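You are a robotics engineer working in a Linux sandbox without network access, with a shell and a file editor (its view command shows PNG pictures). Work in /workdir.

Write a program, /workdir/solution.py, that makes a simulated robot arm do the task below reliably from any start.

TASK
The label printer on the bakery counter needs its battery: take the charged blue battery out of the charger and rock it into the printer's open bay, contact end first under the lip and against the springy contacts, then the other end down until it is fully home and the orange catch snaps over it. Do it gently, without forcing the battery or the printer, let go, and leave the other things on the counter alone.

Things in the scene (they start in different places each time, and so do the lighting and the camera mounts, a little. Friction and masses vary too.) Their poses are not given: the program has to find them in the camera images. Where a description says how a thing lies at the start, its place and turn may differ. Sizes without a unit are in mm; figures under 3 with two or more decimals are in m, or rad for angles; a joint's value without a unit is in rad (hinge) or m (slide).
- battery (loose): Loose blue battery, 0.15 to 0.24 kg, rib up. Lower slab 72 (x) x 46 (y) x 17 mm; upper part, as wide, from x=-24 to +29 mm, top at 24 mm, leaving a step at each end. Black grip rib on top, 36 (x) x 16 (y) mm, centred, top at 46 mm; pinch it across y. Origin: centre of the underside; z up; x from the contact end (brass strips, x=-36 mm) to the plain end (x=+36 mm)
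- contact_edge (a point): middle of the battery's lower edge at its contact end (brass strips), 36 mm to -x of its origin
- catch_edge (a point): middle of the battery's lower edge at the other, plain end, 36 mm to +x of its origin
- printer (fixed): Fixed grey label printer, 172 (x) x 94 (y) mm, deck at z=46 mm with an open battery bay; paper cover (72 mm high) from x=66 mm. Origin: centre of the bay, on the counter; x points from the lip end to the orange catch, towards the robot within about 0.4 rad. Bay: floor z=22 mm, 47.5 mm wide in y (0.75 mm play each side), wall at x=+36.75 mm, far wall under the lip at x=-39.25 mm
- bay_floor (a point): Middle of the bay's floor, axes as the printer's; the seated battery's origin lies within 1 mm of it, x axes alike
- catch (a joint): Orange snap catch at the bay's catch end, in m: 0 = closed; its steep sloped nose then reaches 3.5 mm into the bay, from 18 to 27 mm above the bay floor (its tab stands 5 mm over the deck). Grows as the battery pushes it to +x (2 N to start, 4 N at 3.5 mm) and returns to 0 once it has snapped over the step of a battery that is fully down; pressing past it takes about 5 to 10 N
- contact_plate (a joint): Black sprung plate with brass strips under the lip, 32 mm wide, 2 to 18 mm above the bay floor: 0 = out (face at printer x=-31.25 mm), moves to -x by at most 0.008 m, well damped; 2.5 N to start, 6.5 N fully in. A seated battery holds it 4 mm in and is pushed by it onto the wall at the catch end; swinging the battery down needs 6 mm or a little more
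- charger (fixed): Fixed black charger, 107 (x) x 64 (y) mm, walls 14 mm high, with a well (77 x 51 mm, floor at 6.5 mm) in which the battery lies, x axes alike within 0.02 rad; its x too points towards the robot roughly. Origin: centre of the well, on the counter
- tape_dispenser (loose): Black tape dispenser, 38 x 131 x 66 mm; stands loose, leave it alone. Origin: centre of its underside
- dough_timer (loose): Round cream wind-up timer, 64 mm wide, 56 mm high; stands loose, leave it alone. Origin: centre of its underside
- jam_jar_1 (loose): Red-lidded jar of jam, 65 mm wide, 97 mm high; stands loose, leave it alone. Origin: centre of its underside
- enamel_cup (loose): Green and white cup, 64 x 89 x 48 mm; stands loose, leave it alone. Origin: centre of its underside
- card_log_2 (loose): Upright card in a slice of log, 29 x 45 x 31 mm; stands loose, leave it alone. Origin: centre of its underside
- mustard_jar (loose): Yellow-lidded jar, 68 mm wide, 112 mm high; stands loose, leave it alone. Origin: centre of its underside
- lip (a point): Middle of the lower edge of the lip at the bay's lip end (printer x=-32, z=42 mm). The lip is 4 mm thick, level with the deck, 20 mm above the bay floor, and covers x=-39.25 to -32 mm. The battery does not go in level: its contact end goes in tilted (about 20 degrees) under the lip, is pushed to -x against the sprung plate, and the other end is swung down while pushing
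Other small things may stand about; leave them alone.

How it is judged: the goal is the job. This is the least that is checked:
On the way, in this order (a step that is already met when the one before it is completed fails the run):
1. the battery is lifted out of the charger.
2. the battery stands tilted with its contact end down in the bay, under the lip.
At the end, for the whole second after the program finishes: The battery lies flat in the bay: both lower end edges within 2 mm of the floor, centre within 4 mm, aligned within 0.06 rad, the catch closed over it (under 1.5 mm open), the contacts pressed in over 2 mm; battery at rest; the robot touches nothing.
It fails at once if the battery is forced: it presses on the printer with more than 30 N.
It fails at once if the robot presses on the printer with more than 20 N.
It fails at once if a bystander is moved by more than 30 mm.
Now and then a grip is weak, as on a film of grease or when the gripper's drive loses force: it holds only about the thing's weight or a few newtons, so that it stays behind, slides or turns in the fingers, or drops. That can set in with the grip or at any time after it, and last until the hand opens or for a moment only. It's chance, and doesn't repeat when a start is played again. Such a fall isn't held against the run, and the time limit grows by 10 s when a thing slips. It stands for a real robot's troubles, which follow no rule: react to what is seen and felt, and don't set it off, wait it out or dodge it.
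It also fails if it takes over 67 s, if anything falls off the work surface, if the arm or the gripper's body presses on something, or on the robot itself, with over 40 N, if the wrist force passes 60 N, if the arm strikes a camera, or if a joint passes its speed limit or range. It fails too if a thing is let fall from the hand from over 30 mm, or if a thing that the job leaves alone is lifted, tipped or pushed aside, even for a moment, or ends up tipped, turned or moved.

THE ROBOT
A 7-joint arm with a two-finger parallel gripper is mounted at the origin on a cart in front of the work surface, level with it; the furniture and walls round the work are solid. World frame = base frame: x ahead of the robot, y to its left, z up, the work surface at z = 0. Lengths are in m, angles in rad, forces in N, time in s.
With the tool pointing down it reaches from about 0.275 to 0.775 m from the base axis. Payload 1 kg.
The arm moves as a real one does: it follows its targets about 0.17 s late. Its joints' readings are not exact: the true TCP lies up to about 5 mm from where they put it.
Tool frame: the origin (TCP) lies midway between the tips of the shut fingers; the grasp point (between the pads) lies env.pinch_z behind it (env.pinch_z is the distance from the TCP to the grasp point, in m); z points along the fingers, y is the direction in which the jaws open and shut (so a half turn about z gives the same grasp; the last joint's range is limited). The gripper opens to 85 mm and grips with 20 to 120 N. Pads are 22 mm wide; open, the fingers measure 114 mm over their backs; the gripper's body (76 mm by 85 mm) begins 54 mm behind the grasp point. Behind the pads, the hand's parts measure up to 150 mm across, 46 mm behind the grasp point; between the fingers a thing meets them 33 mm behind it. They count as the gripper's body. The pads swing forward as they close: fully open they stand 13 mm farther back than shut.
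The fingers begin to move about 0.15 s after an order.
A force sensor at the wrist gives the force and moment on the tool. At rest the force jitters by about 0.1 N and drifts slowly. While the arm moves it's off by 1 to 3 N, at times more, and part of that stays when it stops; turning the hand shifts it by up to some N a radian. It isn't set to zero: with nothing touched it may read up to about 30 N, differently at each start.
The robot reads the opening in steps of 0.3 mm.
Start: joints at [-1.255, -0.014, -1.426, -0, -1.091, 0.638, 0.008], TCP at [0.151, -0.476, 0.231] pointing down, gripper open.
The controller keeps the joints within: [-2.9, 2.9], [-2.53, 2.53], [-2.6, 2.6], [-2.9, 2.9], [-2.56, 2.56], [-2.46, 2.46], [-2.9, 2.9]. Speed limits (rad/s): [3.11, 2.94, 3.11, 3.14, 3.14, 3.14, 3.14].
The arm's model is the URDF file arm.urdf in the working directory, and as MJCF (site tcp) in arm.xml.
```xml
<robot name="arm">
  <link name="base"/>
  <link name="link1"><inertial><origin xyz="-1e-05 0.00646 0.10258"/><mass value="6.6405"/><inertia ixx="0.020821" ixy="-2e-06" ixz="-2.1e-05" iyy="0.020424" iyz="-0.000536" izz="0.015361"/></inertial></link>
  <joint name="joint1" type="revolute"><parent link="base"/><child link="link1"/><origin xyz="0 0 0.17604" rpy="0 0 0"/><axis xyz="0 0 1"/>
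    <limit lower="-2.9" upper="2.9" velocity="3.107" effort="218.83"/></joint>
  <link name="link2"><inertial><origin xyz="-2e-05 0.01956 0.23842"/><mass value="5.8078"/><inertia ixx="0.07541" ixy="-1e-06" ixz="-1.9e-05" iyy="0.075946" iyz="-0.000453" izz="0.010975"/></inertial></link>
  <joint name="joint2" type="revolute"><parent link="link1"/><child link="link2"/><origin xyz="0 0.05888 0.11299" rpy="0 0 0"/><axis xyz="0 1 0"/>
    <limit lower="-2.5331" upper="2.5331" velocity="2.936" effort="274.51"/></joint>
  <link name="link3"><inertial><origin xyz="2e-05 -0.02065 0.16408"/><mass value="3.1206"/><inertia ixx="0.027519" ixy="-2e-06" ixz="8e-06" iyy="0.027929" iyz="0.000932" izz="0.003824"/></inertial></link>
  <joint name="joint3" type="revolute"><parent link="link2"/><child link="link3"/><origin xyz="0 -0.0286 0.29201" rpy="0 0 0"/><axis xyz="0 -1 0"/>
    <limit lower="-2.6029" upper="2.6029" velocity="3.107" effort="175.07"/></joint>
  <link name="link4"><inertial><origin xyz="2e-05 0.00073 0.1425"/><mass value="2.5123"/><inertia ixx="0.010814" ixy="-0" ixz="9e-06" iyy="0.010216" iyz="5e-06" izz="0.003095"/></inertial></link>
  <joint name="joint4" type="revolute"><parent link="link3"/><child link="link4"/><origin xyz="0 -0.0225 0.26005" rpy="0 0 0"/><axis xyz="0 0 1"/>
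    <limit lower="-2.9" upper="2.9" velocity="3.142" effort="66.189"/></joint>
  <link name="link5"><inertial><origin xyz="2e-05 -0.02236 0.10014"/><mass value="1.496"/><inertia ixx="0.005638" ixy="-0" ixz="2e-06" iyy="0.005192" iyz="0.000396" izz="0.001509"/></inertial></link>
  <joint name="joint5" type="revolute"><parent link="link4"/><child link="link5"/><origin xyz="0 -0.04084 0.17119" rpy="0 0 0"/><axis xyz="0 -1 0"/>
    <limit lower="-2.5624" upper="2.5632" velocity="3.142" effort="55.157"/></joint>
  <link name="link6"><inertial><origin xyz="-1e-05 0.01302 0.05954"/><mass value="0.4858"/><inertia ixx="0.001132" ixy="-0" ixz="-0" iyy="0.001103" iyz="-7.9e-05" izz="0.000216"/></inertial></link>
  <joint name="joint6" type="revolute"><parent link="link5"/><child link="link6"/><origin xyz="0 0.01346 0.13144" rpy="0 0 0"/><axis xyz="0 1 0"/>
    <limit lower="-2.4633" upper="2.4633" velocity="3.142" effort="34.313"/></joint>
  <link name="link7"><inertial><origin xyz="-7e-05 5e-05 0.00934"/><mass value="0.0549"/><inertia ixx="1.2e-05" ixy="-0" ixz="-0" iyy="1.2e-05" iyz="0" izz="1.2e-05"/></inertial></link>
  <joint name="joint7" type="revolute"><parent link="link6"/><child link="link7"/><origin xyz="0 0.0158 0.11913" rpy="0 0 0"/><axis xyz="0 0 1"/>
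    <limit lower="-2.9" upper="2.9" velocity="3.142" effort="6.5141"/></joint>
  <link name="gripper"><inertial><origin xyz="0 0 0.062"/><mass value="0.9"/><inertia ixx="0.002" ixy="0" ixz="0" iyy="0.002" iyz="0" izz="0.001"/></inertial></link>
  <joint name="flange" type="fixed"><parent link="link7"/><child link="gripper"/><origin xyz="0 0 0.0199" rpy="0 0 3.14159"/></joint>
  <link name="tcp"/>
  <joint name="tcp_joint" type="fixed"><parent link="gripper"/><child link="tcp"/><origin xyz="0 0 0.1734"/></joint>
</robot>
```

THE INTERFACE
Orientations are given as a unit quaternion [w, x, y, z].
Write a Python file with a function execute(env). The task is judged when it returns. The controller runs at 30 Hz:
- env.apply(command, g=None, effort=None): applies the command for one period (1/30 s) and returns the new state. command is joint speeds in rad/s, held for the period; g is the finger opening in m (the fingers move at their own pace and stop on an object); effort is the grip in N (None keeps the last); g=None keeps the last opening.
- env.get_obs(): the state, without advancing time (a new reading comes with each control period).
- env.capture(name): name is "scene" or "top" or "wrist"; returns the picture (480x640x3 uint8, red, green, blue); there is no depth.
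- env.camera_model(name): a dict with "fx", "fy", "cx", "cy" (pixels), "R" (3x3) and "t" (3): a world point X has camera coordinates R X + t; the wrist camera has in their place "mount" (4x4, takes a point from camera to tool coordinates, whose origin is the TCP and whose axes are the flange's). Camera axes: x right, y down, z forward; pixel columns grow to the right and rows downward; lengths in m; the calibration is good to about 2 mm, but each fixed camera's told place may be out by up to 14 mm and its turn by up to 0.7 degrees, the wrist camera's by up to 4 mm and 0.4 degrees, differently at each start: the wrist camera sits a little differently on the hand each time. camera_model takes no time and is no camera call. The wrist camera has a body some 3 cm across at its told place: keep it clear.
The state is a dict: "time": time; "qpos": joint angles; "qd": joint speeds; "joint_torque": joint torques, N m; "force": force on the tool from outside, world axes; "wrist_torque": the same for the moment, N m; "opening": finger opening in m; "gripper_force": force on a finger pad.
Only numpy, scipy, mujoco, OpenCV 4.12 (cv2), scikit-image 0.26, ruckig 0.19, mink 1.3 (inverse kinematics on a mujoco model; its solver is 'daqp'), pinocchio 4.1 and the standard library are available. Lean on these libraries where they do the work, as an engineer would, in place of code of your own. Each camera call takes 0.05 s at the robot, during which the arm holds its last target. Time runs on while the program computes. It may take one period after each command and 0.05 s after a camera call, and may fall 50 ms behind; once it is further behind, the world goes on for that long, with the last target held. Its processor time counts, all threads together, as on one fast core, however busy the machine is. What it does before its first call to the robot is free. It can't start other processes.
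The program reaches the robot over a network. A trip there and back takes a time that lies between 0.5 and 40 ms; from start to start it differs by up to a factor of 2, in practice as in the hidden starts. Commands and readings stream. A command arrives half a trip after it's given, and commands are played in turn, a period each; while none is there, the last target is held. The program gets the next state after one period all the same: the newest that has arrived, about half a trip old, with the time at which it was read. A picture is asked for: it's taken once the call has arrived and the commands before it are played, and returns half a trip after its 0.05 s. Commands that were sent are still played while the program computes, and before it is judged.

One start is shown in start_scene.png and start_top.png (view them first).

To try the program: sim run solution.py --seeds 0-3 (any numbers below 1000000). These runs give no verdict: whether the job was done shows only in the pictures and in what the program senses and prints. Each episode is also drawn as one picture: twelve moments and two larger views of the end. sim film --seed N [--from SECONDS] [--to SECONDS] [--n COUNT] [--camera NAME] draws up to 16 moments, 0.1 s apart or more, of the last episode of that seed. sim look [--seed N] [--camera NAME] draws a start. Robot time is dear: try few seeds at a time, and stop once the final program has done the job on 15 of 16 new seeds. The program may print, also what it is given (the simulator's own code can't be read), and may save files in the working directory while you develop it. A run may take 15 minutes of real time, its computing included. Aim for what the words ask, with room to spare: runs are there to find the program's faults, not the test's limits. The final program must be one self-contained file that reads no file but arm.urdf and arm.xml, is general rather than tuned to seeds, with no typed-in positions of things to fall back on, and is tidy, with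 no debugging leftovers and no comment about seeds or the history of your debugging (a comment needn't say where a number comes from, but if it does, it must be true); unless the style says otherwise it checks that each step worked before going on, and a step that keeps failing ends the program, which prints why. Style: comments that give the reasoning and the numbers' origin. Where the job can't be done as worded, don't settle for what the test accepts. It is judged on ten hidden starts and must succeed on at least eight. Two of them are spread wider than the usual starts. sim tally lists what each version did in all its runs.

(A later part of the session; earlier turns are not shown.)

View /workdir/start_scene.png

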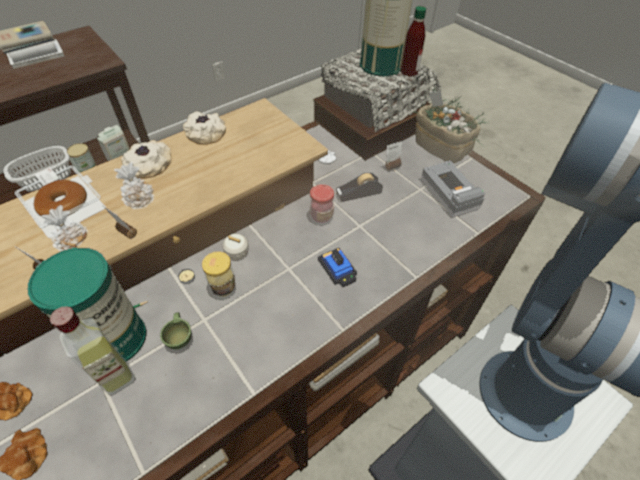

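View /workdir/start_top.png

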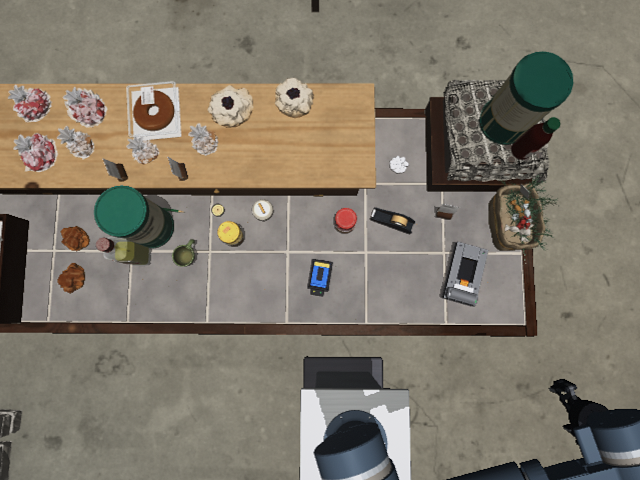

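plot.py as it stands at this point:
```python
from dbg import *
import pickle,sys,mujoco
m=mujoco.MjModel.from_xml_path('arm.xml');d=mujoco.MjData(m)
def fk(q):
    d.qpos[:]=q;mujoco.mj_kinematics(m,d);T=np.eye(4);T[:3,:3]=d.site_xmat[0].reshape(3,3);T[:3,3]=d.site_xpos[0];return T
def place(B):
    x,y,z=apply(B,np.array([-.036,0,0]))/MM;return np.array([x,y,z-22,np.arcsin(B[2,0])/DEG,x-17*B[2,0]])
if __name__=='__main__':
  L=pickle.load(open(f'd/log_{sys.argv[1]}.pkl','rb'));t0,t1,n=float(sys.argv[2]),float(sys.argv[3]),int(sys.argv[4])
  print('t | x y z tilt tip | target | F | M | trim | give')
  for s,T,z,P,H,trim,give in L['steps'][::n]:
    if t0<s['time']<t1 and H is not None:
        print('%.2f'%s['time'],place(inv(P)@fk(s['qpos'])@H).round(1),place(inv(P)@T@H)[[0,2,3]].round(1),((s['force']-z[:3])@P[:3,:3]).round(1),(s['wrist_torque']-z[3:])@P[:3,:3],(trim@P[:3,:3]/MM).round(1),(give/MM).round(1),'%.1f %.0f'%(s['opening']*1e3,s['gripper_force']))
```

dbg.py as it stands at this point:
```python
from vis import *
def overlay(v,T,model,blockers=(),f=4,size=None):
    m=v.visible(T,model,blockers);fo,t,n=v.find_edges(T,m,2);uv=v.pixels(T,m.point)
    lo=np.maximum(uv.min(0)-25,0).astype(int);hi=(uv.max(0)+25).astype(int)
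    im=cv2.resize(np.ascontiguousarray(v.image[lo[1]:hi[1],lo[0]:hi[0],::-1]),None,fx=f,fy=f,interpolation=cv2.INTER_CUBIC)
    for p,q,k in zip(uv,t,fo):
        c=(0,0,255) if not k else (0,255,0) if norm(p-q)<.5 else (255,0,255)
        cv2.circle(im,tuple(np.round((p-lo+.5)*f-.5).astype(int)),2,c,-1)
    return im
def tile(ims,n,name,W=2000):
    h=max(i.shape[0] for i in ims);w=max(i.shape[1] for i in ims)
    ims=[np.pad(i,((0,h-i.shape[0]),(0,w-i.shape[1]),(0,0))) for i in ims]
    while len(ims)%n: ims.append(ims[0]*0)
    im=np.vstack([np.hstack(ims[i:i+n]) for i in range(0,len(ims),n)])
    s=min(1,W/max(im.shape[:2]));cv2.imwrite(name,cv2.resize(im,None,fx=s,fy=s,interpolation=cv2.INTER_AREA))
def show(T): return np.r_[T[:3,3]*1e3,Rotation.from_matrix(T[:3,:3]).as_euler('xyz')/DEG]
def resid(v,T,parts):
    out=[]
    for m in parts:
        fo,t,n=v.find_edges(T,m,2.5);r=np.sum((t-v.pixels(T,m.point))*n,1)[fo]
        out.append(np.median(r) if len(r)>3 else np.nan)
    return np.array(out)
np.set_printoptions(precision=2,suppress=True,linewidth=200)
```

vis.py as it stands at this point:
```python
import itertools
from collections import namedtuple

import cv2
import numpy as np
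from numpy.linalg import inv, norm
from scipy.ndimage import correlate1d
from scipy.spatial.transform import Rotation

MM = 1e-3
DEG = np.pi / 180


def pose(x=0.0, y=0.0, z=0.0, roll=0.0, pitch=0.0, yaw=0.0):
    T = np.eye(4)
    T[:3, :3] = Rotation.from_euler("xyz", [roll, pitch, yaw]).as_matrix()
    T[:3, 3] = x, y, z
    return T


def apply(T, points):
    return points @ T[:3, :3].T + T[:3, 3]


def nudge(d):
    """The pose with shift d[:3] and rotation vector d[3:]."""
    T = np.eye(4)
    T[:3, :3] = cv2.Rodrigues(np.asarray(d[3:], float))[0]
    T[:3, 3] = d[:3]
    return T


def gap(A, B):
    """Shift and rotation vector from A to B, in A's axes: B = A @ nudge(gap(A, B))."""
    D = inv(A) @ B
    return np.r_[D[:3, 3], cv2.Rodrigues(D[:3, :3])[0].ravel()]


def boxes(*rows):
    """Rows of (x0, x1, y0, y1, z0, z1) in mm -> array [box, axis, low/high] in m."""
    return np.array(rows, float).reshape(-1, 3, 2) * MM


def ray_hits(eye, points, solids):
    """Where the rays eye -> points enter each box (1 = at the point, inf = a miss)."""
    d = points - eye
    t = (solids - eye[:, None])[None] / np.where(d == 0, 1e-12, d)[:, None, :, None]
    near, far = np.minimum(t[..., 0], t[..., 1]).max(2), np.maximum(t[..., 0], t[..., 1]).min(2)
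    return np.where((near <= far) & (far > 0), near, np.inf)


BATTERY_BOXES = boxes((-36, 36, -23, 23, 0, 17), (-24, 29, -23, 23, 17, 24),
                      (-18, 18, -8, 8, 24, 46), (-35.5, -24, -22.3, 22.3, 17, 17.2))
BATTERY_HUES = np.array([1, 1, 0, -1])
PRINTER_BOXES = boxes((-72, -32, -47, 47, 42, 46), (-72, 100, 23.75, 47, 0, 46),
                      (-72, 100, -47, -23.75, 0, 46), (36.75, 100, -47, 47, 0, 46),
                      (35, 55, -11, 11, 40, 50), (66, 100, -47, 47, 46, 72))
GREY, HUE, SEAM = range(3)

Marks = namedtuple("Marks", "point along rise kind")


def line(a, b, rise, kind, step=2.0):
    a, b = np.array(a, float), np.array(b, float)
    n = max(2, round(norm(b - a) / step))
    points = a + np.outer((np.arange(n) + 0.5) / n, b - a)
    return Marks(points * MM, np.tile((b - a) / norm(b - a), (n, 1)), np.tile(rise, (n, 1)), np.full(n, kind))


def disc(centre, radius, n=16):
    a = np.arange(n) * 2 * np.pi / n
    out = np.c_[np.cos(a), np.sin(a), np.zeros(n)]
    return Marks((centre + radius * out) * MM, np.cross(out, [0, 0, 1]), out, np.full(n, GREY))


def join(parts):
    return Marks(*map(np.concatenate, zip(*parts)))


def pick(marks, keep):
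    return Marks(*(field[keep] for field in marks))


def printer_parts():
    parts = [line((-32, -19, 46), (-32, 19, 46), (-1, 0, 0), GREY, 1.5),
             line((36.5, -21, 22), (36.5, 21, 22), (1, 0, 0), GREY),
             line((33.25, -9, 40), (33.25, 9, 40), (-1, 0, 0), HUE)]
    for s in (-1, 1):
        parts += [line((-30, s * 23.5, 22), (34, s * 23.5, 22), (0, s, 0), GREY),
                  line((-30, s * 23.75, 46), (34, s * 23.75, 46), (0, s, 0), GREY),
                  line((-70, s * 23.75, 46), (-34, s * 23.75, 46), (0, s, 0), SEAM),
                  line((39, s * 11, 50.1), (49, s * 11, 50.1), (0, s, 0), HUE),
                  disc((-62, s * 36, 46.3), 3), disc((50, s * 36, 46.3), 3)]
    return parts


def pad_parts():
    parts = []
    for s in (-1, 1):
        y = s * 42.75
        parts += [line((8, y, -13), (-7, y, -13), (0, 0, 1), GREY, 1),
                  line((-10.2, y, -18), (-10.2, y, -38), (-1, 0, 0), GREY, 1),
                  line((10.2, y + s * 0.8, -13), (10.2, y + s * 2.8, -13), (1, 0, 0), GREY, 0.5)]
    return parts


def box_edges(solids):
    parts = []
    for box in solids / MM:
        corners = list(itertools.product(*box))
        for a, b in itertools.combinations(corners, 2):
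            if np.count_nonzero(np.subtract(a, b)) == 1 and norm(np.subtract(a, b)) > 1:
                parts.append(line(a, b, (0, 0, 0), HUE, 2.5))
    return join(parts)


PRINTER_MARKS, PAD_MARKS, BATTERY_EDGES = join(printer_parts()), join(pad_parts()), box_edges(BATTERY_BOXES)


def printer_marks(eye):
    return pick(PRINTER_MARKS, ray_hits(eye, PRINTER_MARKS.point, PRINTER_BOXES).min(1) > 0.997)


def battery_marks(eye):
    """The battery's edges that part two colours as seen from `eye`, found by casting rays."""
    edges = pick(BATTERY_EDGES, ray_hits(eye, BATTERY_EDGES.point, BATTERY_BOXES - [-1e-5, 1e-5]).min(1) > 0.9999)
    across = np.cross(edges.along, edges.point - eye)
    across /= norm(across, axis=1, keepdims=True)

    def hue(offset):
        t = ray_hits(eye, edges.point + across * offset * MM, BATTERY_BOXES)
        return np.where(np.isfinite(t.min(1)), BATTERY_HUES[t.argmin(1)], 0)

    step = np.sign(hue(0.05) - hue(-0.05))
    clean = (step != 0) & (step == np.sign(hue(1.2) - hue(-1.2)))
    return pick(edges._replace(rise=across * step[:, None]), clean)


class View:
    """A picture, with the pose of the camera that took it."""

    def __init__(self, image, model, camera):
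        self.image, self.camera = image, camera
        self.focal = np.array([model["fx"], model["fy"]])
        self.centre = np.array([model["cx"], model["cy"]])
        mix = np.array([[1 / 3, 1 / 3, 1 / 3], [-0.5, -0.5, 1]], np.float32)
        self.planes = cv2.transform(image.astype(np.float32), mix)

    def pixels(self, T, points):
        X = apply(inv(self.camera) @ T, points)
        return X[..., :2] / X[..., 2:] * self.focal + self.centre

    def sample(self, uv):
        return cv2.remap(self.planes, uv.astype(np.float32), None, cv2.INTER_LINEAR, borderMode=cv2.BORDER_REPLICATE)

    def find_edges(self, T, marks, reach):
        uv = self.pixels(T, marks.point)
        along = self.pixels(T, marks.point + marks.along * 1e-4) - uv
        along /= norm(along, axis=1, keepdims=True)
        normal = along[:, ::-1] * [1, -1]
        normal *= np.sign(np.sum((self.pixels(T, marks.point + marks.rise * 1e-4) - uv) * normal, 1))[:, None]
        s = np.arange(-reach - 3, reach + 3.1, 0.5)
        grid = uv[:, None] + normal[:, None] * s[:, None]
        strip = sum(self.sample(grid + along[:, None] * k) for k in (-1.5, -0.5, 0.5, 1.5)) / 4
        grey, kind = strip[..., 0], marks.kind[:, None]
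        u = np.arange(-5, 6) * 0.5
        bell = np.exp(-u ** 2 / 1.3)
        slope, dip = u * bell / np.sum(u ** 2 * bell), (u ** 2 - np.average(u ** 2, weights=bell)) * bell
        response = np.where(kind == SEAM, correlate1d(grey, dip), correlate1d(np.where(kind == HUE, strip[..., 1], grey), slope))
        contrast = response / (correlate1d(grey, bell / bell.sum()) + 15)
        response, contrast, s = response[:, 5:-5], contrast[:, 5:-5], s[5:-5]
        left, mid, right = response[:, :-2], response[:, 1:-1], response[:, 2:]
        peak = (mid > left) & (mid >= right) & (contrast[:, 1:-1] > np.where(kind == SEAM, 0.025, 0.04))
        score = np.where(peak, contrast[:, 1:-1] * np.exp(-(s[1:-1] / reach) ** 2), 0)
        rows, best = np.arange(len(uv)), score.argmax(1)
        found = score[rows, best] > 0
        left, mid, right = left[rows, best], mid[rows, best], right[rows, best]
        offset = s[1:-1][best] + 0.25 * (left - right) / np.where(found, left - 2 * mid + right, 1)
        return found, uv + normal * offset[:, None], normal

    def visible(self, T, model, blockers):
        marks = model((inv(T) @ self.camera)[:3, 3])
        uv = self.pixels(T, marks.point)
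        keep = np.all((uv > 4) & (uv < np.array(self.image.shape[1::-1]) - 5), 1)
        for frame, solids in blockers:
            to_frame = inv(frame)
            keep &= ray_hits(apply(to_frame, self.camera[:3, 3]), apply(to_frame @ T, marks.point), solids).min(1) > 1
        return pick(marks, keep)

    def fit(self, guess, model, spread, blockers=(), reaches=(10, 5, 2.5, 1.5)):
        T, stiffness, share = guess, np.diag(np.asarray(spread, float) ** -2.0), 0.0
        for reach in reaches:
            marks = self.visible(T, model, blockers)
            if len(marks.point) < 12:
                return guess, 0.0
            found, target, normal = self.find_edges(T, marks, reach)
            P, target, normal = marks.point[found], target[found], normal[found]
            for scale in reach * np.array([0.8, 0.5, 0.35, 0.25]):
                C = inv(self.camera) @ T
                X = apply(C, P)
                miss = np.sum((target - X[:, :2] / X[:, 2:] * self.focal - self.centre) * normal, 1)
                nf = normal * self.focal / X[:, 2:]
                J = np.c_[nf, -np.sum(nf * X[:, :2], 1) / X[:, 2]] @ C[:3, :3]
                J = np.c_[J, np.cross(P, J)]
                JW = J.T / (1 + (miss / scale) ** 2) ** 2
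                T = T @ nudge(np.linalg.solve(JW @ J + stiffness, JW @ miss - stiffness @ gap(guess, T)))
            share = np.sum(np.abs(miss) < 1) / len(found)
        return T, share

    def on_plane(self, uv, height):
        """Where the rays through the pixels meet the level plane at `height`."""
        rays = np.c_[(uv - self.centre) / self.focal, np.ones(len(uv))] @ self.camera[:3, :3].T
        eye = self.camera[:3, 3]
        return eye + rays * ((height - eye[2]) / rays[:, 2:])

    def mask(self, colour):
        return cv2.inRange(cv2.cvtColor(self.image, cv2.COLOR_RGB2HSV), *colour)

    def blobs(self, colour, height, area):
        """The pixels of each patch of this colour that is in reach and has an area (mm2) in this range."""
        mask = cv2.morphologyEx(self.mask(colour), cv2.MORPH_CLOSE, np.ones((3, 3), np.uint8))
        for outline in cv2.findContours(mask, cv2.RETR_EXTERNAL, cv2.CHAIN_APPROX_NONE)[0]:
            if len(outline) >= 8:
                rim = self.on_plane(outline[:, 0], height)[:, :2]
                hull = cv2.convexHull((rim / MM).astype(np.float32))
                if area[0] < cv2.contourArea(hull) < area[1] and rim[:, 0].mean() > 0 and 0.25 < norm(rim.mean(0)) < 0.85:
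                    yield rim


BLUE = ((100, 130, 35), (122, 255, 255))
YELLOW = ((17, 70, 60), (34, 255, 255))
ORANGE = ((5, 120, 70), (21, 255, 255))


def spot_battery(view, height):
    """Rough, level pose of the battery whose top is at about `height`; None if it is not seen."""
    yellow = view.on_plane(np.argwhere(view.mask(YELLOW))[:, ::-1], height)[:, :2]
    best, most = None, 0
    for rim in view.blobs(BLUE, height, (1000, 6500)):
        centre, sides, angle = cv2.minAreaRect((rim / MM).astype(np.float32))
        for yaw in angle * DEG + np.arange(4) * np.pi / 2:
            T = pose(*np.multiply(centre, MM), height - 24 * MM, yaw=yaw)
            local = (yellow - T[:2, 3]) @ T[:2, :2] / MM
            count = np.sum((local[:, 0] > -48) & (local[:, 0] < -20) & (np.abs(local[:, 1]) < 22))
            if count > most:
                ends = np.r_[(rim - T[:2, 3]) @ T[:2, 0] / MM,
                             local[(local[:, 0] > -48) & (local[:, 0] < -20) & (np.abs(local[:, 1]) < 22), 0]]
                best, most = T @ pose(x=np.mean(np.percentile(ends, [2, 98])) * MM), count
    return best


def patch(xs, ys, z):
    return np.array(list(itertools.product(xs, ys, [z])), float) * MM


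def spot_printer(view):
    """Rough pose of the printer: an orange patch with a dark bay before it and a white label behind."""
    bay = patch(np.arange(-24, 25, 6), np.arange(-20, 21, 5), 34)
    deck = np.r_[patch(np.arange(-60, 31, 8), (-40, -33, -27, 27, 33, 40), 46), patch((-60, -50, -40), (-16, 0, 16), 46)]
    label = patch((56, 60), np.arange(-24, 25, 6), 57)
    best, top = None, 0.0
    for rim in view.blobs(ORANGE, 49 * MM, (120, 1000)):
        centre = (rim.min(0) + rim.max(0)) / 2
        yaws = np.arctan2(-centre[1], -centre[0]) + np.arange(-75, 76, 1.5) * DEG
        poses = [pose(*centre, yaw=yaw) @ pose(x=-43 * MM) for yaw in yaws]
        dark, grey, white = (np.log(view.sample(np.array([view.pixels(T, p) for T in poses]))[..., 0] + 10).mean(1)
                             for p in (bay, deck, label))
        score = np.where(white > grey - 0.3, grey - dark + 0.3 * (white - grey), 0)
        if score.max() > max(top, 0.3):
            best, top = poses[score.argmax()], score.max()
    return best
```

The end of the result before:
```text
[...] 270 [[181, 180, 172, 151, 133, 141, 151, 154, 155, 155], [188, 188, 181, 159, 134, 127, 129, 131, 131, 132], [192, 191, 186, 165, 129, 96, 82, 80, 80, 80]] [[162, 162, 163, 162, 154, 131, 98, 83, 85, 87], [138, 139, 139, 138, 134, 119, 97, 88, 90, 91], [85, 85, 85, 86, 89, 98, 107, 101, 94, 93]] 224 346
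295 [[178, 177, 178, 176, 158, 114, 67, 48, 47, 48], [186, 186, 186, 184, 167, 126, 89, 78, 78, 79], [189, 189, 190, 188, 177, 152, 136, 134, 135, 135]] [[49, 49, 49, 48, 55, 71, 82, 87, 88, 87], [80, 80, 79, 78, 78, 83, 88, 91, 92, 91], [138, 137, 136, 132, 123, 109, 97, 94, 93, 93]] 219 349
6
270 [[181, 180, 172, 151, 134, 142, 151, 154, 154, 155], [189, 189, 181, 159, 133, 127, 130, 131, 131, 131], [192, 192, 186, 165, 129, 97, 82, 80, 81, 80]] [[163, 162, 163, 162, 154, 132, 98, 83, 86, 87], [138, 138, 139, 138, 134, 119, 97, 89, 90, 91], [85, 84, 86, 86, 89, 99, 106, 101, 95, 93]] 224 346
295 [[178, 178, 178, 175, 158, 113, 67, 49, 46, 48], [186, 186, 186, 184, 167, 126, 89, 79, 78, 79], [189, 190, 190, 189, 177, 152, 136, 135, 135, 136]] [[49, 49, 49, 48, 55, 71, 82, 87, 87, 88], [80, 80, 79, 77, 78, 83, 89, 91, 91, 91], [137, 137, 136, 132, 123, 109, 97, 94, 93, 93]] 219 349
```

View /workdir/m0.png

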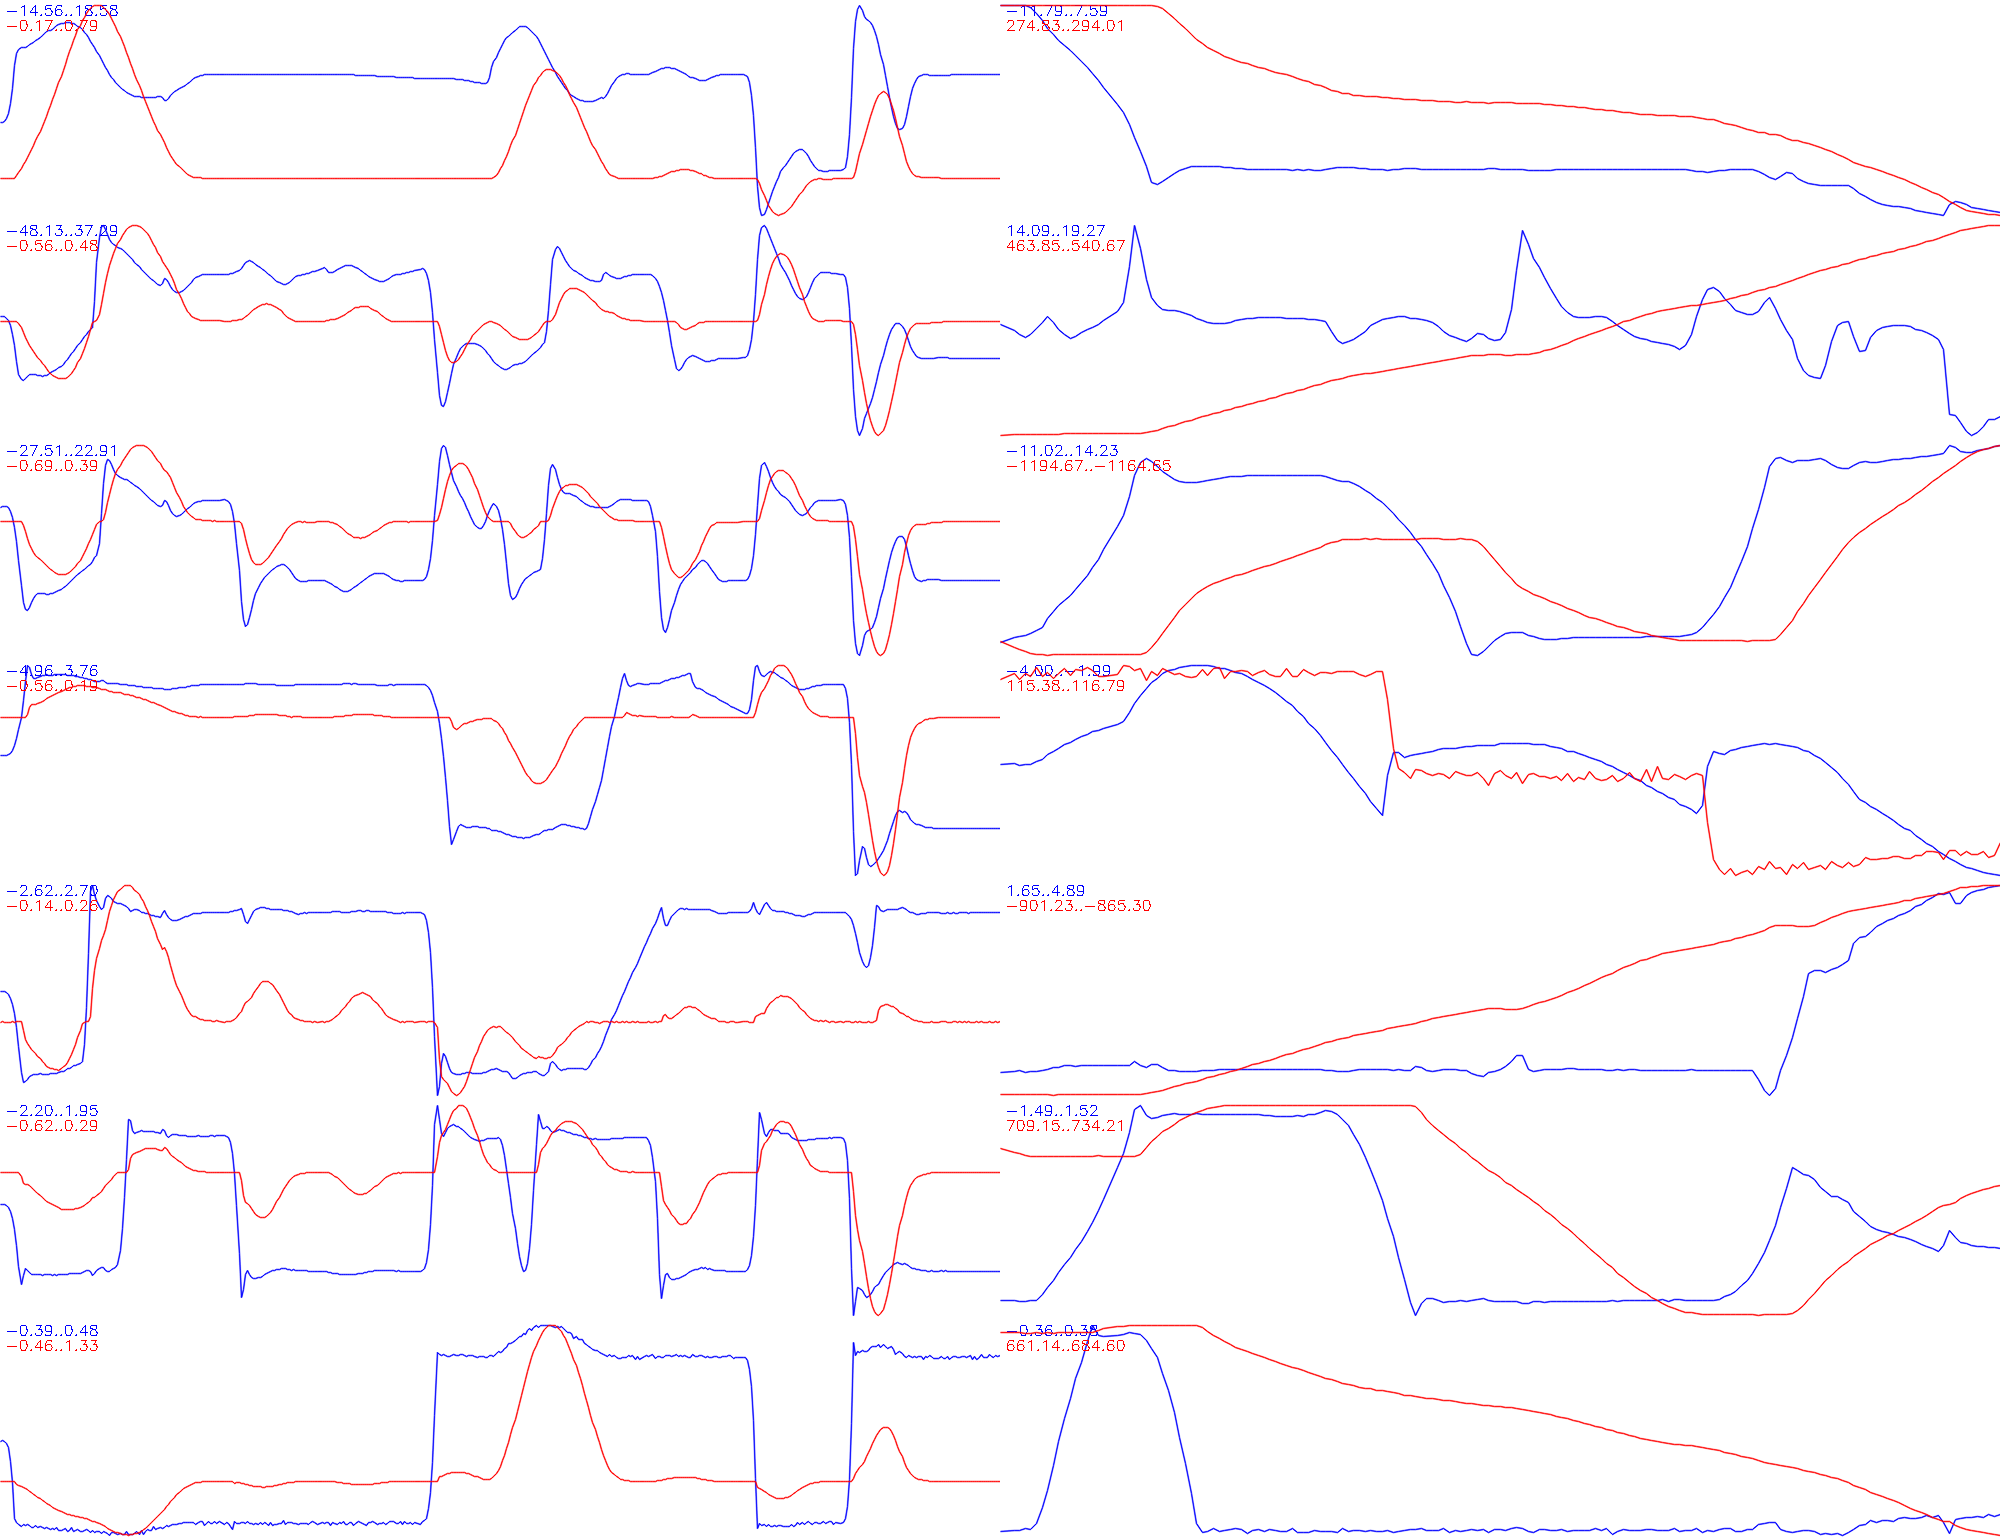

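```bash
cd /workdir; cat > t7.py <<'E'
from plot import *
from scipy.optimize import least_squares
from scipy.signal import lfilter
shots,cm,log=pickle.load(open('d/p1.pkl','rb'))
t=np.array([l[0]['time'] for l in log]);q=np.array([l[0]['qpos'] for l in log]);qd=np.array([l[0]['qd'] for l in log]);tau=np.array([l[0]['joint_torque'] for l in log]);qc=np.array([l[1] for l in log])
g=[];Ms=[]
for a in q:
    d.qpos[:]=a;d.qvel[:]=0;mujoco.mj_forward(m,d);g.append(d.qfrc_bias.copy())
y=tau-np.array(g)
from scipy.interpolate import CubicSpline
tt=np.arange(t[0],t[-1],.002)
for j in range(7):
    c=np.interp(tt,t,qc[:,j]);qq=CubicSpline(t,q[:,j])(tt)
    def f(p,ret=False):
        r=np.interp(tt-p[0],tt,c)-c[0]
        for T in p[1:]:
            a=np.exp(-.002/abs(T));r=lfilter([1-a],[1,-a],r)
        r+=c[0];I=np.cumsum(r-qq)*.002
        s=lambda z:np.interp(t,tt,z)
        A=np.c_[s(r)-q[:,j],s(I),s(np.gradient(r,.002)),-qd[:,j],q[:,j],np.ones(len(t))]
        x=np.linalg.lstsq(A,y[:,j],rcond=None)[0]
        return x if ret else A@x-y[:,j]
    r=min((least_squares(f,p,diff_step=1e-2) for p in([.05,.03,.02],[.1,.03,.02],[.02,.01,.01])),key=lambda r:r.cost);print(j+1,r.x*1e3,f(r.x,True),r.fun.std(),y[:,j].std())
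E
python t7.py
```

```text
1 [61.59 -3.86  3.86] [1158.79 1943.26   50.31  157.34 -190.18 -229.54] 3.7596770891322704 5.665929452128956
2 [  -41.1    182.02 -2468.81] [2629.87  151.28 5912.4    76.34  374.52   -5.01] 8.07717220214009 18.81354897866709
3 [ -46.52  199.25 -683.95] [ 763.07 -835.86 1036.41   37.82 -541.91 -772.75] 4.359107112281933 10.78679939233437
4 [-83.07  -1.24  -1.26] [-214.08 1987.88   18.13    5.57 -493.81   -0.32] 1.1354658074451927 2.7888547511018653
5 [-78.98 168.25  -4.15] [-539.31  529.25   80.47   17.25  -43.65  -48.71] 1.0256606978666407 1.7166861802789481
6 [   7.06  395.5  -173.14] [351.08 136.89 131.88   4.04  59.   -37.64] 0.6039065297774191 1.3049959210578226
7 [98.47 62.46 62.53] [137.04 313.47  -0.06  -8.81  17.69  -0.4 ] 0.1611073716954625 0.3575837507250251
```

```bash
cd /workdir; cat vis.py ctl.py > old.py; cat > t8.py <<'E'
from plot import *
import old
L=pickle.load(open('d/log_bc4c.pkl','rb'))['steps']
class E:
    def get_obs(s): return L[0][0]
a=old.Arm(E());qc=[];c=L[0][0]['qpos'].copy()
for l in L:
    c=a.solve(pose(*l[5])@l[1],c,3);qc.append(c)
qc=np.array(qc);t=np.array([l[0]['time'] for l in L]);q=np.array([l[0]['qpos'] for l in L]);tau=np.array([l[0]['joint_torque'] for l in L])
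F=np.array([l[0]['force'] for l in L])
np.savez('d/bc.npz',t=t,q=q,qc=qc,tau=tau)
for j,t0,t1 in((2,15.3,16.7),(5,15.3,16.3),(0,13.3,14.8),(2,17.4,18.5)):
    print('joint',j+1)
    for i in np.where((t>t0)&(t<t1))[0][::2]: print('%.2f c %.2f q %.2f tau %.2f'%(t[i],(qc[i,j]-q[i,j])*1e3,q[i,j]*1e3,tau[i,j]))
for i in np.where((t>20.8)&(t<23))[0][::3]: print('%.2f'%t[i],(qc[i]-q[i])*1e3,tau[i])
E
python t8.py
```

```text
joint 3
15.31 c 0.74 q -1180.12 tau 39.30
15.38 c 0.79 q -1179.53 tau 39.30
15.44 c 0.32 q -1178.90 tau 39.26
15.51 c -0.62 q -1178.38 tau 38.76
15.57 c -1.27 q -1178.10 tau 38.62
15.64 c -1.53 q -1178.13 tau 38.02
15.71 c -1.77 q -1178.17 tau 37.12
15.78 c -2.13 q -1178.09 tau 36.05
15.84 c -2.39 q -1178.13 tau 34.78
15.91 c -2.72 q -1178.10 tau 33.31
15.97 c -3.02 q -1178.11 tau 31.64
16.04 c -3.40 q -1178.09 tau 29.77
16.11 c -4.00 q -1178.07 tau 27.50
16.18 c -4.71 q -1178.11 tau 24.63
16.24 c -5.64 q -1178.06 tau 21.10
16.31 c -6.52 q -1178.13 tau 17.83
16.38 c -6.44 q -1179.18 tau 18.15
16.44 c -5.55 q -1181.01 tau 19.46
16.51 c -4.38 q -1182.94 tau 20.27
16.57 c -3.35 q -1184.53 tau 20.44
16.64 c -2.73 q -1185.64 tau 20.07
joint 6
15.31 c 0.10 q 734.16 tau 1.67
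15.38 c 0.16 q 734.17 tau 1.70
15.44 c -0.05 q 734.14 tau 1.74
15.51 c -0.72 q 734.17 tau 1.69
15.57 c -1.32 q 734.16 tau 1.53
15.64 c -1.87 q 734.15 tau 1.27
15.71 c -2.42 q 734.14 tau 0.90
15.78 c -3.05 q 734.19 tau 0.46
15.84 c -3.60 q 734.14 tau -0.06
15.91 c -4.24 q 734.16 tau -0.67
15.97 c -4.72 q 734.01 tau -1.17
16.04 c -3.80 q 732.42 tau -0.94
16.11 c -3.39 q 731.22 tau -0.97
16.18 c -3.16 q 730.10 tau -0.99
16.24 c -3.04 q 729.04 tau -0.98
joint 1
13.31 c -0.00 q 293.95 tau 7.60
13.38 c 0.01 q 293.94 tau 7.59
13.44 c -0.01 q 293.96 tau 7.60
13.51 c -0.04 q 293.99 tau 7.58
13.62 c -0.06 q 293.99 tau 7.58
13.69 c -0.47 q 293.98 tau 7.33
13.76 c -0.99 q 293.98 tau 6.18
13.82 c -1.05 q 293.98 tau 4.84
13.89 c -1.06 q 293.96 tau 3.87
13.96 c -1.18 q 293.98 tau 2.93
14.03 c -1.28 q 293.97 tau 1.86
14.09 c -1.39 q 293.97 tau 0.66
14.21 c -1.51 q 293.98 tau -1.56
14.28 c -2.11 q 293.95 tau -3.44
14.34 c -2.58 q 293.98 tau -5.89
14.41 c -3.08 q 293.99 tau -8.79
14.47 c -3.26 q 293.65 tau -8.70
14.54 c -2.89 q 292.80 tau -7.96
14.61 c -2.37 q 291.84 tau -7.49
14.68 c -1.74 q 290.85 tau -7.30
14.74 c -1.30 q 290.10 tau -7.28
joint 3
17.41 c -1.37 q -1192.06 tau 19.76
17.48 c -1.22 q -1192.33 tau 19.78
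17.54 c -0.87 q -1192.54 tau 19.82
17.61 c -0.22 q -1192.67 tau 19.99
17.68 c 0.44 q -1192.66 tau 20.86
17.74 c 1.10 q -1192.64 tau 22.38
17.81 c 1.83 q -1192.59 tau 24.44
17.88 c 2.81 q -1192.66 tau 27.13
17.94 c 3.95 q -1192.68 tau 30.61
18.01 c 5.22 q -1192.65 tau 35.05
18.07 c 6.63 q -1192.63 tau 40.23
18.14 c 7.32 q -1191.78 tau 41.27
18.21 c 6.72 q -1189.70 tau 40.71
18.27 c 5.90 q -1187.36 tau 40.86
18.34 c 5.35 q -1185.05 tau 40.99
18.41 c 4.73 q -1182.84 tau 40.92
18.48 c 3.84 q -1180.64 tau 40.12
20.82 [ 19.41 -31.91 -36.62 -21.86   0.05 -33.05  21.24] [  6.29 -66.66  22.92  -5.73   4.31  -2.96   0.41]
20.93 [ 19.61 -31.08 -35.97 -21.8    0.88 -31.12  21.25] [  8.16 -70.88  21.49  -5.6    4.74  -2.9    0.4 ]
21.02 [ 18.67 -27.91 -33.08 -20.96   1.79 -28.27  21.13] [  8.08 -68.54  24.32  -5.04   5.39  -2.66   0.4 ]
21.12 [ 16.38 -23.27 -27.83 -19.65   2.61 -24.45  19.72] [  7.79 -69.25  28.06  -4.78   5.89  -2.39   0.36]
21.23 [ 11.74 -15.91 -18.94 -14.08   2.34 -17.54  14.8 ] [  8.43 -70.03  31.66  -3.77   6.09  -2.2    0.36]
21.32 [ 1.17 -1.28  0.79  0.91  0.67 -1.03  1.42] [  6.39 -64.62  38.46  -2.33   5.83  -1.75   0.35]
21.43 [-4.75  6.8  11.63  9.07 -0.15  8.05 -6.26] [  3.35 -59.73  42.31  -1.53   5.82  -1.34   0.2 ]
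21.52 [ -9.3   13.23  20.07  15.49  -0.42  15.41 -11.54] [ -7.32 -37.71  57.1    2.45   5.66   0.79  -0.41]
21.62 [-11.35  16.97  24.91  17.87  -0.79  18.87 -12.67] [ -5.83 -39.05  58.99   2.54   5.42   1.26  -0.43]
21.73 [-11.67  17.56  25.51  17.88  -1.07  18.48 -12.68] [ -5.19 -42.12  56.59   2.19   5.17   0.66  -0.38]
21.82 [-7.67 11.82 17.46 11.72 -0.77 10.46 -7.51] [ -4.01 -45.62  53.6    1.54   5.    -0.09  -0.38]
21.93 [-5.59  8.7  12.93  8.43 -0.57  5.91 -4.85] [ -5.01 -44.38  53.57   1.38   5.02  -0.48  -0.39]
22.02 [-4.99  7.85 11.65  7.18 -0.35  4.38 -3.82] [ -5.95 -42.33  54.97   1.4    5.13  -0.5   -0.41]
22.18 [-4.8   7.61 11.09  6.52 -0.18  3.5  -3.31] [ -6.42 -41.52  55.26   1.29   5.3   -0.58  -0.42]
22.27 [-4.86  7.68 11.02  6.42 -0.04  3.42 -3.17] [ -6.34 -41.59  55.41   1.26   5.43  -0.6   -0.4 ]
22.38 [-4.61  7.77  3.58  5.54 -2.23  2.92 -2.13] [ -8.77 -28.82  36.16   1.94   3.42   0.02  -0.34]
22.48 [-3.41  6.03 -5.65  3.32 -2.5   0.29 -1.52] [ -7.75 -20.38  32.36   1.72   2.86   0.33  -0.34]
22.57 [ -2.03   2.68 -10.9    2.06  -2.77  -3.06  -1.  ] [ -7.21 -24.85  22.67   1.74   2.03  -0.17  -0.34]
22.68 [ -0.93  -0.93 -14.16   1.39  -3.56  -5.32  -0.53] [ -7.16 -26.35  14.38   1.79   1.02  -1.44  -0.34]
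22.77 [ -0.53  -3.06 -10.24   0.87  -4.39  -3.66  -0.47] [ -7.34 -34.73  18.57   1.77  -0.43  -1.36  -0.35]
22.88 [-0.37 -6.18 -1.91  0.55 -4.78  1.32 -0.57] [ -7.6  -44.52  22.59   1.72  -0.1   -1.39  -0.35]
22.98 [ -0.05 -12.7    9.09   0.45  -7.76  12.02  -0.66] [ -7.43 -63.84  28.03   1.77  -0.37  -0.1   -0.35]
```

```bash
cd /workdir; cat > t9.py <<'E'
from plot import *
from scipy.optimize import least_squares
from scipy.signal import lfilter
from scipy.interpolate import CubicSpline
D=np.load('d/bc.npz');k=(D['t']>13.3)&(D['t']<19.7);t,q,qc,tau=(D[n][k] for n in('t','q','qc','tau'))
g=[]
for a in q:
    d.qpos[:]=a;d.qvel[:]=0;mujoco.mj_forward(m,d);g.append(d.qfrc_bias.copy())
y=tau-np.array(g);tt=np.arange(t[0],t[-1],.002);M=np.zeros((7,7));mujoco.mj_fullM(m,d,M) if not hasattr(d,'qM') else None
for j in range(7):
    c=np.interp(tt,t,qc[:,j]);qq=np.interp(tt,t,q[:,j]);qd=np.gradient(q[:,j],t)
    def f(p,ret=False):
        r=np.interp(tt-p[0],tt,c)-c[0];a=np.exp(-.002/abs(p[1]));r=lfilter([1-a],[1,-a],r)+c[0]
        I=np.cumsum(r-qq)*.002;s=lambda z:np.interp(t,tt,z)
        A=np.c_[s(r)-q[:,j],s(I),s(np.gradient(r,.002))-qd,np.ones(len(t)),t-t[0]]
        x=np.linalg.lstsq(A,y[:,j],rcond=None)[0]
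        return x if ret else A@x-y[:,j]
    r=min((least_squares(f,p,diff_step=1e-2) for p in([.05,.03],[.0,.03],[.02,.1])),key=lambda r:r.cost);print(j+1,r.x*1e3,f(r.x,True),r.fun.std(),y[:,j].std())
E
python t9.py
```

```text
1 [-35.65 272.87] [ 1706.92 14048.47   360.63     7.73    -1.62] 0.815136333083847 4.849520002029195
2 [43.56 76.42] [  985.16 -1525.26   282.2     16.06     1.38] 0.41320957094910665 2.016115400866075
3 [ 13.47 172.12] [ 1953.29 10747.39   155.45    -2.99     8.13] 0.7022238959040152 9.227413562666982
4 [-0.01  0.03] [ 321.49 1397.02  -27.44   -2.79   -0.06] 0.18539174462132016 0.5763814137232965
5 [ 28.66 128.54] [1110.08  333.3    29.1     1.91    0.04] 0.1972231650200666 1.0082863090078134
6 [85.64 26.99] [ 458.32 1177.84   -1.89   -0.9     0.27] 0.2045969794200843 1.0502523868056413
7 [82.91 63.75] [235.3  872.37  -1.04  -0.29   0.01] 0.021858847357123238 0.19261235088976805
```

```bash
cd /workdir; python - <<'E'
s=open('vis.py').read()
s=s.replace("cv2.transform(image.astype(np.float32), mix)","cv2.transform(cv2.LUT(image, LIGHT), mix)")
s=s.replace("class View:","LIGHT = (255 * np.linspace(0, 1, 256) ** 1.7).astype(np.float32)\n\n\nclass View:")
s=s.replace("bell / bell.sum()) + 15)","bell / bell.sum()) + 5)").replace("0.025, 0.04))","0.04, 0.06))")
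s=s.replace("[..., 0] + 10).mean(1)","[..., 0] + 3).mean(1)").replace("white > grey - 0.3","white > grey - 0.5").replace("max(top, 0.3)","max(top, 0.5)")
open('vis.py','w').write(s)
E
cat > cal.py <<'E'
from dbg import *
import vis,pickle,sys,glob
from scipy.optimize import least_squares
def pparts(p):
    fy,ty,sy,sx0,sxy,r,sx1,cy,cx,fx,lx=p
    parts=[line((lx,-19,46),(lx,19,46),(-1,0,0),GREY,1.5),line((fx,-21,22),(fx,21,22),(1,0,0),GREY),line((cx,-9,40),(cx,9,40),(-1,0,0),HUE)]
    for s in(-1,1):
        parts+=[line((-30,s*fy,22),(34,s*fy,22),(0,s,0),GREY),line((-30,s*ty,46),(34,s*ty,46),(0,s,0),GREY),line((-70,s*sy,46),(-34,s*sy,46),(0,s,0),SEAM),line((39,s*cy,50.1),(49,s*cy,50.1),(0,s,0),HUE),disc((sx0,s*sxy,46.3),r),disc((sx1,s*sxy,46.3),r)]
    return join(parts)
def bparts(p):
    yx0,yy,yx1,uy,rx,ry,rx1,x1,ly=p
    parts=[line((yx0,-21,17.2),(yx0,21,17.2),(-1,0,0),HUE),line((yx1,-21,17.2),(yx1,21,17.2),(1,0,0),HUE),line((rx,-6,24),(rx,6,24),(-1,0,0),HUE),line((rx1,-6,45),(rx1,6,45),(1,0,0),HUE),line((x1,-21,17),(x1,21,17),(-1,0,0),HUE)]
    for s in(-1,1):
        parts+=[line((-34.5,s*yy,17.2),(-25,s*yy,17.2),(0,s,0),HUE,1.5),line((-22,s*uy,24),(28,s*uy,24),(0,-s,0),HUE),line((-15,s*ry,45),(15,s*ry,45),(0,s,0),HUE)]
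    return join(parts)
items={'printer_marks':[],'battery_marks':[]}
for fn in glob.glob('d/log_*.pkl'):
    L=pickle.load(open(fn,'rb'))
    for f in L['fits']:
        if f['model'] in items and f['share']>.6: items[f['model']].append((View(L['imgs'][f['img']],L['lens'],f['cam']),f['T'],f['blockers']))
shots,cm,log=pickle.load(open('d/p1.pkl','rb'));M=inv(pose(-.00344,.00109,-.00205))@cm['mount']
for i,s in enumerate(shots[:7]):
    v=View(s[0],cm,s[1]@M)
    if i<3: items['battery_marks'].append((v,v.fit(spot_battery(v,.03),battery_marks,[.02]*3+[.003,.003,.2])[0],[]))
    else: items['printer_marks'].append((v,v.fit(spot_printer(v),printer_marks,[.02]*3+[.003,.003,.2])[0],[]))
for name,fn,p0,sg in(('printer_marks',pparts,[23.5,23.75,23.75,-62,36,3,50,11,33.25,36.5,-32],[.3,.3,.02,1,1,1,1,1,1,.1,.05]),('battery_marks',bparts,[-35.5,22.3,-24,23,-18,8,17,36,23],[1,1,.05,.02,1,1,2,.2,1])):
    p0=np.array(p0,float);p=p0.copy();it=items[name];Ts=[i[1] for i in it]
    for rep in range(3):
        obs=[]
        for (v,_,bl),T in zip(it,Ts):
            m=fn(p);idx=np.arange(len(m.point));mm=v.visible(T,lambda e:m._replace(rise=np.c_[m.rise,idx]),bl);k=mm.rise[:,3].astype(int)
            if name[0]=='p': k=k[ray_hits((inv(T)@v.camera)[:3,3],m.point[k],PRINTER_BOXES).min(1)>.997]
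            fo,t,n=v.find_edges(T,pick(m,k),2.5 if rep else 4);obs.append((k[fo],t[fo],n[fo]))
        def res(x):
            m=fn(x[:len(p)]);r=[]
            for i,((v,T0,_),T,(k,t,n)) in enumerate(zip(it,Ts,obs)):
                X=T@nudge(x[len(p)+6*i:][:6]*1e-3);e=np.sum((t-v.pixels(X,m.point[k]))*n,1);r+=[np.sign(e)*np.sqrt(np.log1p((e/.4)**2))*.4,gap(T0,X)[3:5]/.003]
            return np.concatenate(r+[(x[:len(p)]-p0)/sg])
        r=least_squares(res,np.r_[p,np.zeros(6*len(it))],max_nfev=12);p=r.x[:len(p)];Ts=[T@nudge(r.x[len(p)+6*i:][:6]*1e-3) for i,T in enumerate(Ts)]
    print(name,p,r.fun.std())
    for (v,T0,_),T in zip(it,Ts): print(show(T),show(inv(v.camera)@T)[:3],gap(T0,T)[:3]*1e3)
E
python cal.py
```

```text
printer_marks [ 23.64  24.06  23.74 -61.63  35.79   2.99  50.04  10.95  33.89  36.58 -32.02] 0.23222332179667804
[553.76 210.71  -1.82   0.09  -0.08 157.57] [ -8.39  39.86 310.34] [-0.15  0.02  0.19]
[553.91 210.68  -2.26   0.03  -0.09 157.48] [-12.68 -16.72 242.38] [-0.22  0.05  0.32]
[554.15 210.75  -1.69   0.01  -0.12 157.46] [-13.15 -16.59 240.99] [-0.27  0.06  0.46]
[553.57 211.27  -1.14  -0.03  -0.05 157.58] [-13.89 -20.6  353.54] [ 0.09 -0.03 -0.46]
[553.83 210.64  -1.4   -0.03  -0.14 157.57] [-12.08 -18.37 281.05] [ 0.01 -0.   -0.08]
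[553.94 210.93  -1.35  -0.11  -0.37 157.52] [-12.56 -15.39 248.35] [ 0.3  -0.07 -0.44]
[554.15 209.74  -2.09  -0.04  -0.1  157.58] [-11.71  25.88 261.46] [ 0.01  0.03 -0.23]
battery_marks [-35.23  22.64 -24.02  22.99 -17.41   8.19  18.35  36.33  23.  ] 0.23806042652181486
[ 640.06  -17.23    2.4    -0.1     0.02 -147.33] [-21.73  32.87 314.85] [ 0.04 -0.28 -3.51]
[ 640.84  -17.65    2.24   -0.16    0.07 -147.35] [-12.8   33.75 223.27] [-0.07 -0.14 -1.77]
[ 641.49  -17.69    2.7    -0.09   -0.02 -147.37] [-13.21  35.05 190.48] [-0.2  -0.14 -1.21]
[ 641.13  -17.92   23.23   -0.18   -0.18 -147.51] [-13.11  35.04 190.65] [-0.17 -0.12 -1.2 ]
[535.15 219.04  67.8   -0.06 -25.98 157.72] [-13.04  35.06 190.91] [-0.25 -0.05  0.19]
[534.77 218.93  67.12  -0.02 -26.03 157.66] [-13.04  35.06 190.9 ] [-0.25 -0.05  0.32]
[552.31 211.34  36.33   0.09 -26.33 157.63] [-12.99  35.18 190.64] [-0.04 -0.01  0.11]
[553.45 211.24  28.89   0.4  -10.17 157.33] [-13.17  24.7  229.85] [-0.04 -0.03 -0.72]
[ 639.68  -16.63    2.6    -0.01   -0.04 -147.38] [-21.83  23.22 357.09] [-0.13 -0.03 -0.68]
[ 640.55  -17.23    2.97   -0.07   -0.04 -147.35] [-20.95  27.83 277.31] [-0.16 -0.06 -0.22]
[ 641.01  -17.65    3.22   -0.08   -0.05 -147.35] [-20.23  30.16 231.94] [-0.23 -0.11 -0.23]
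```

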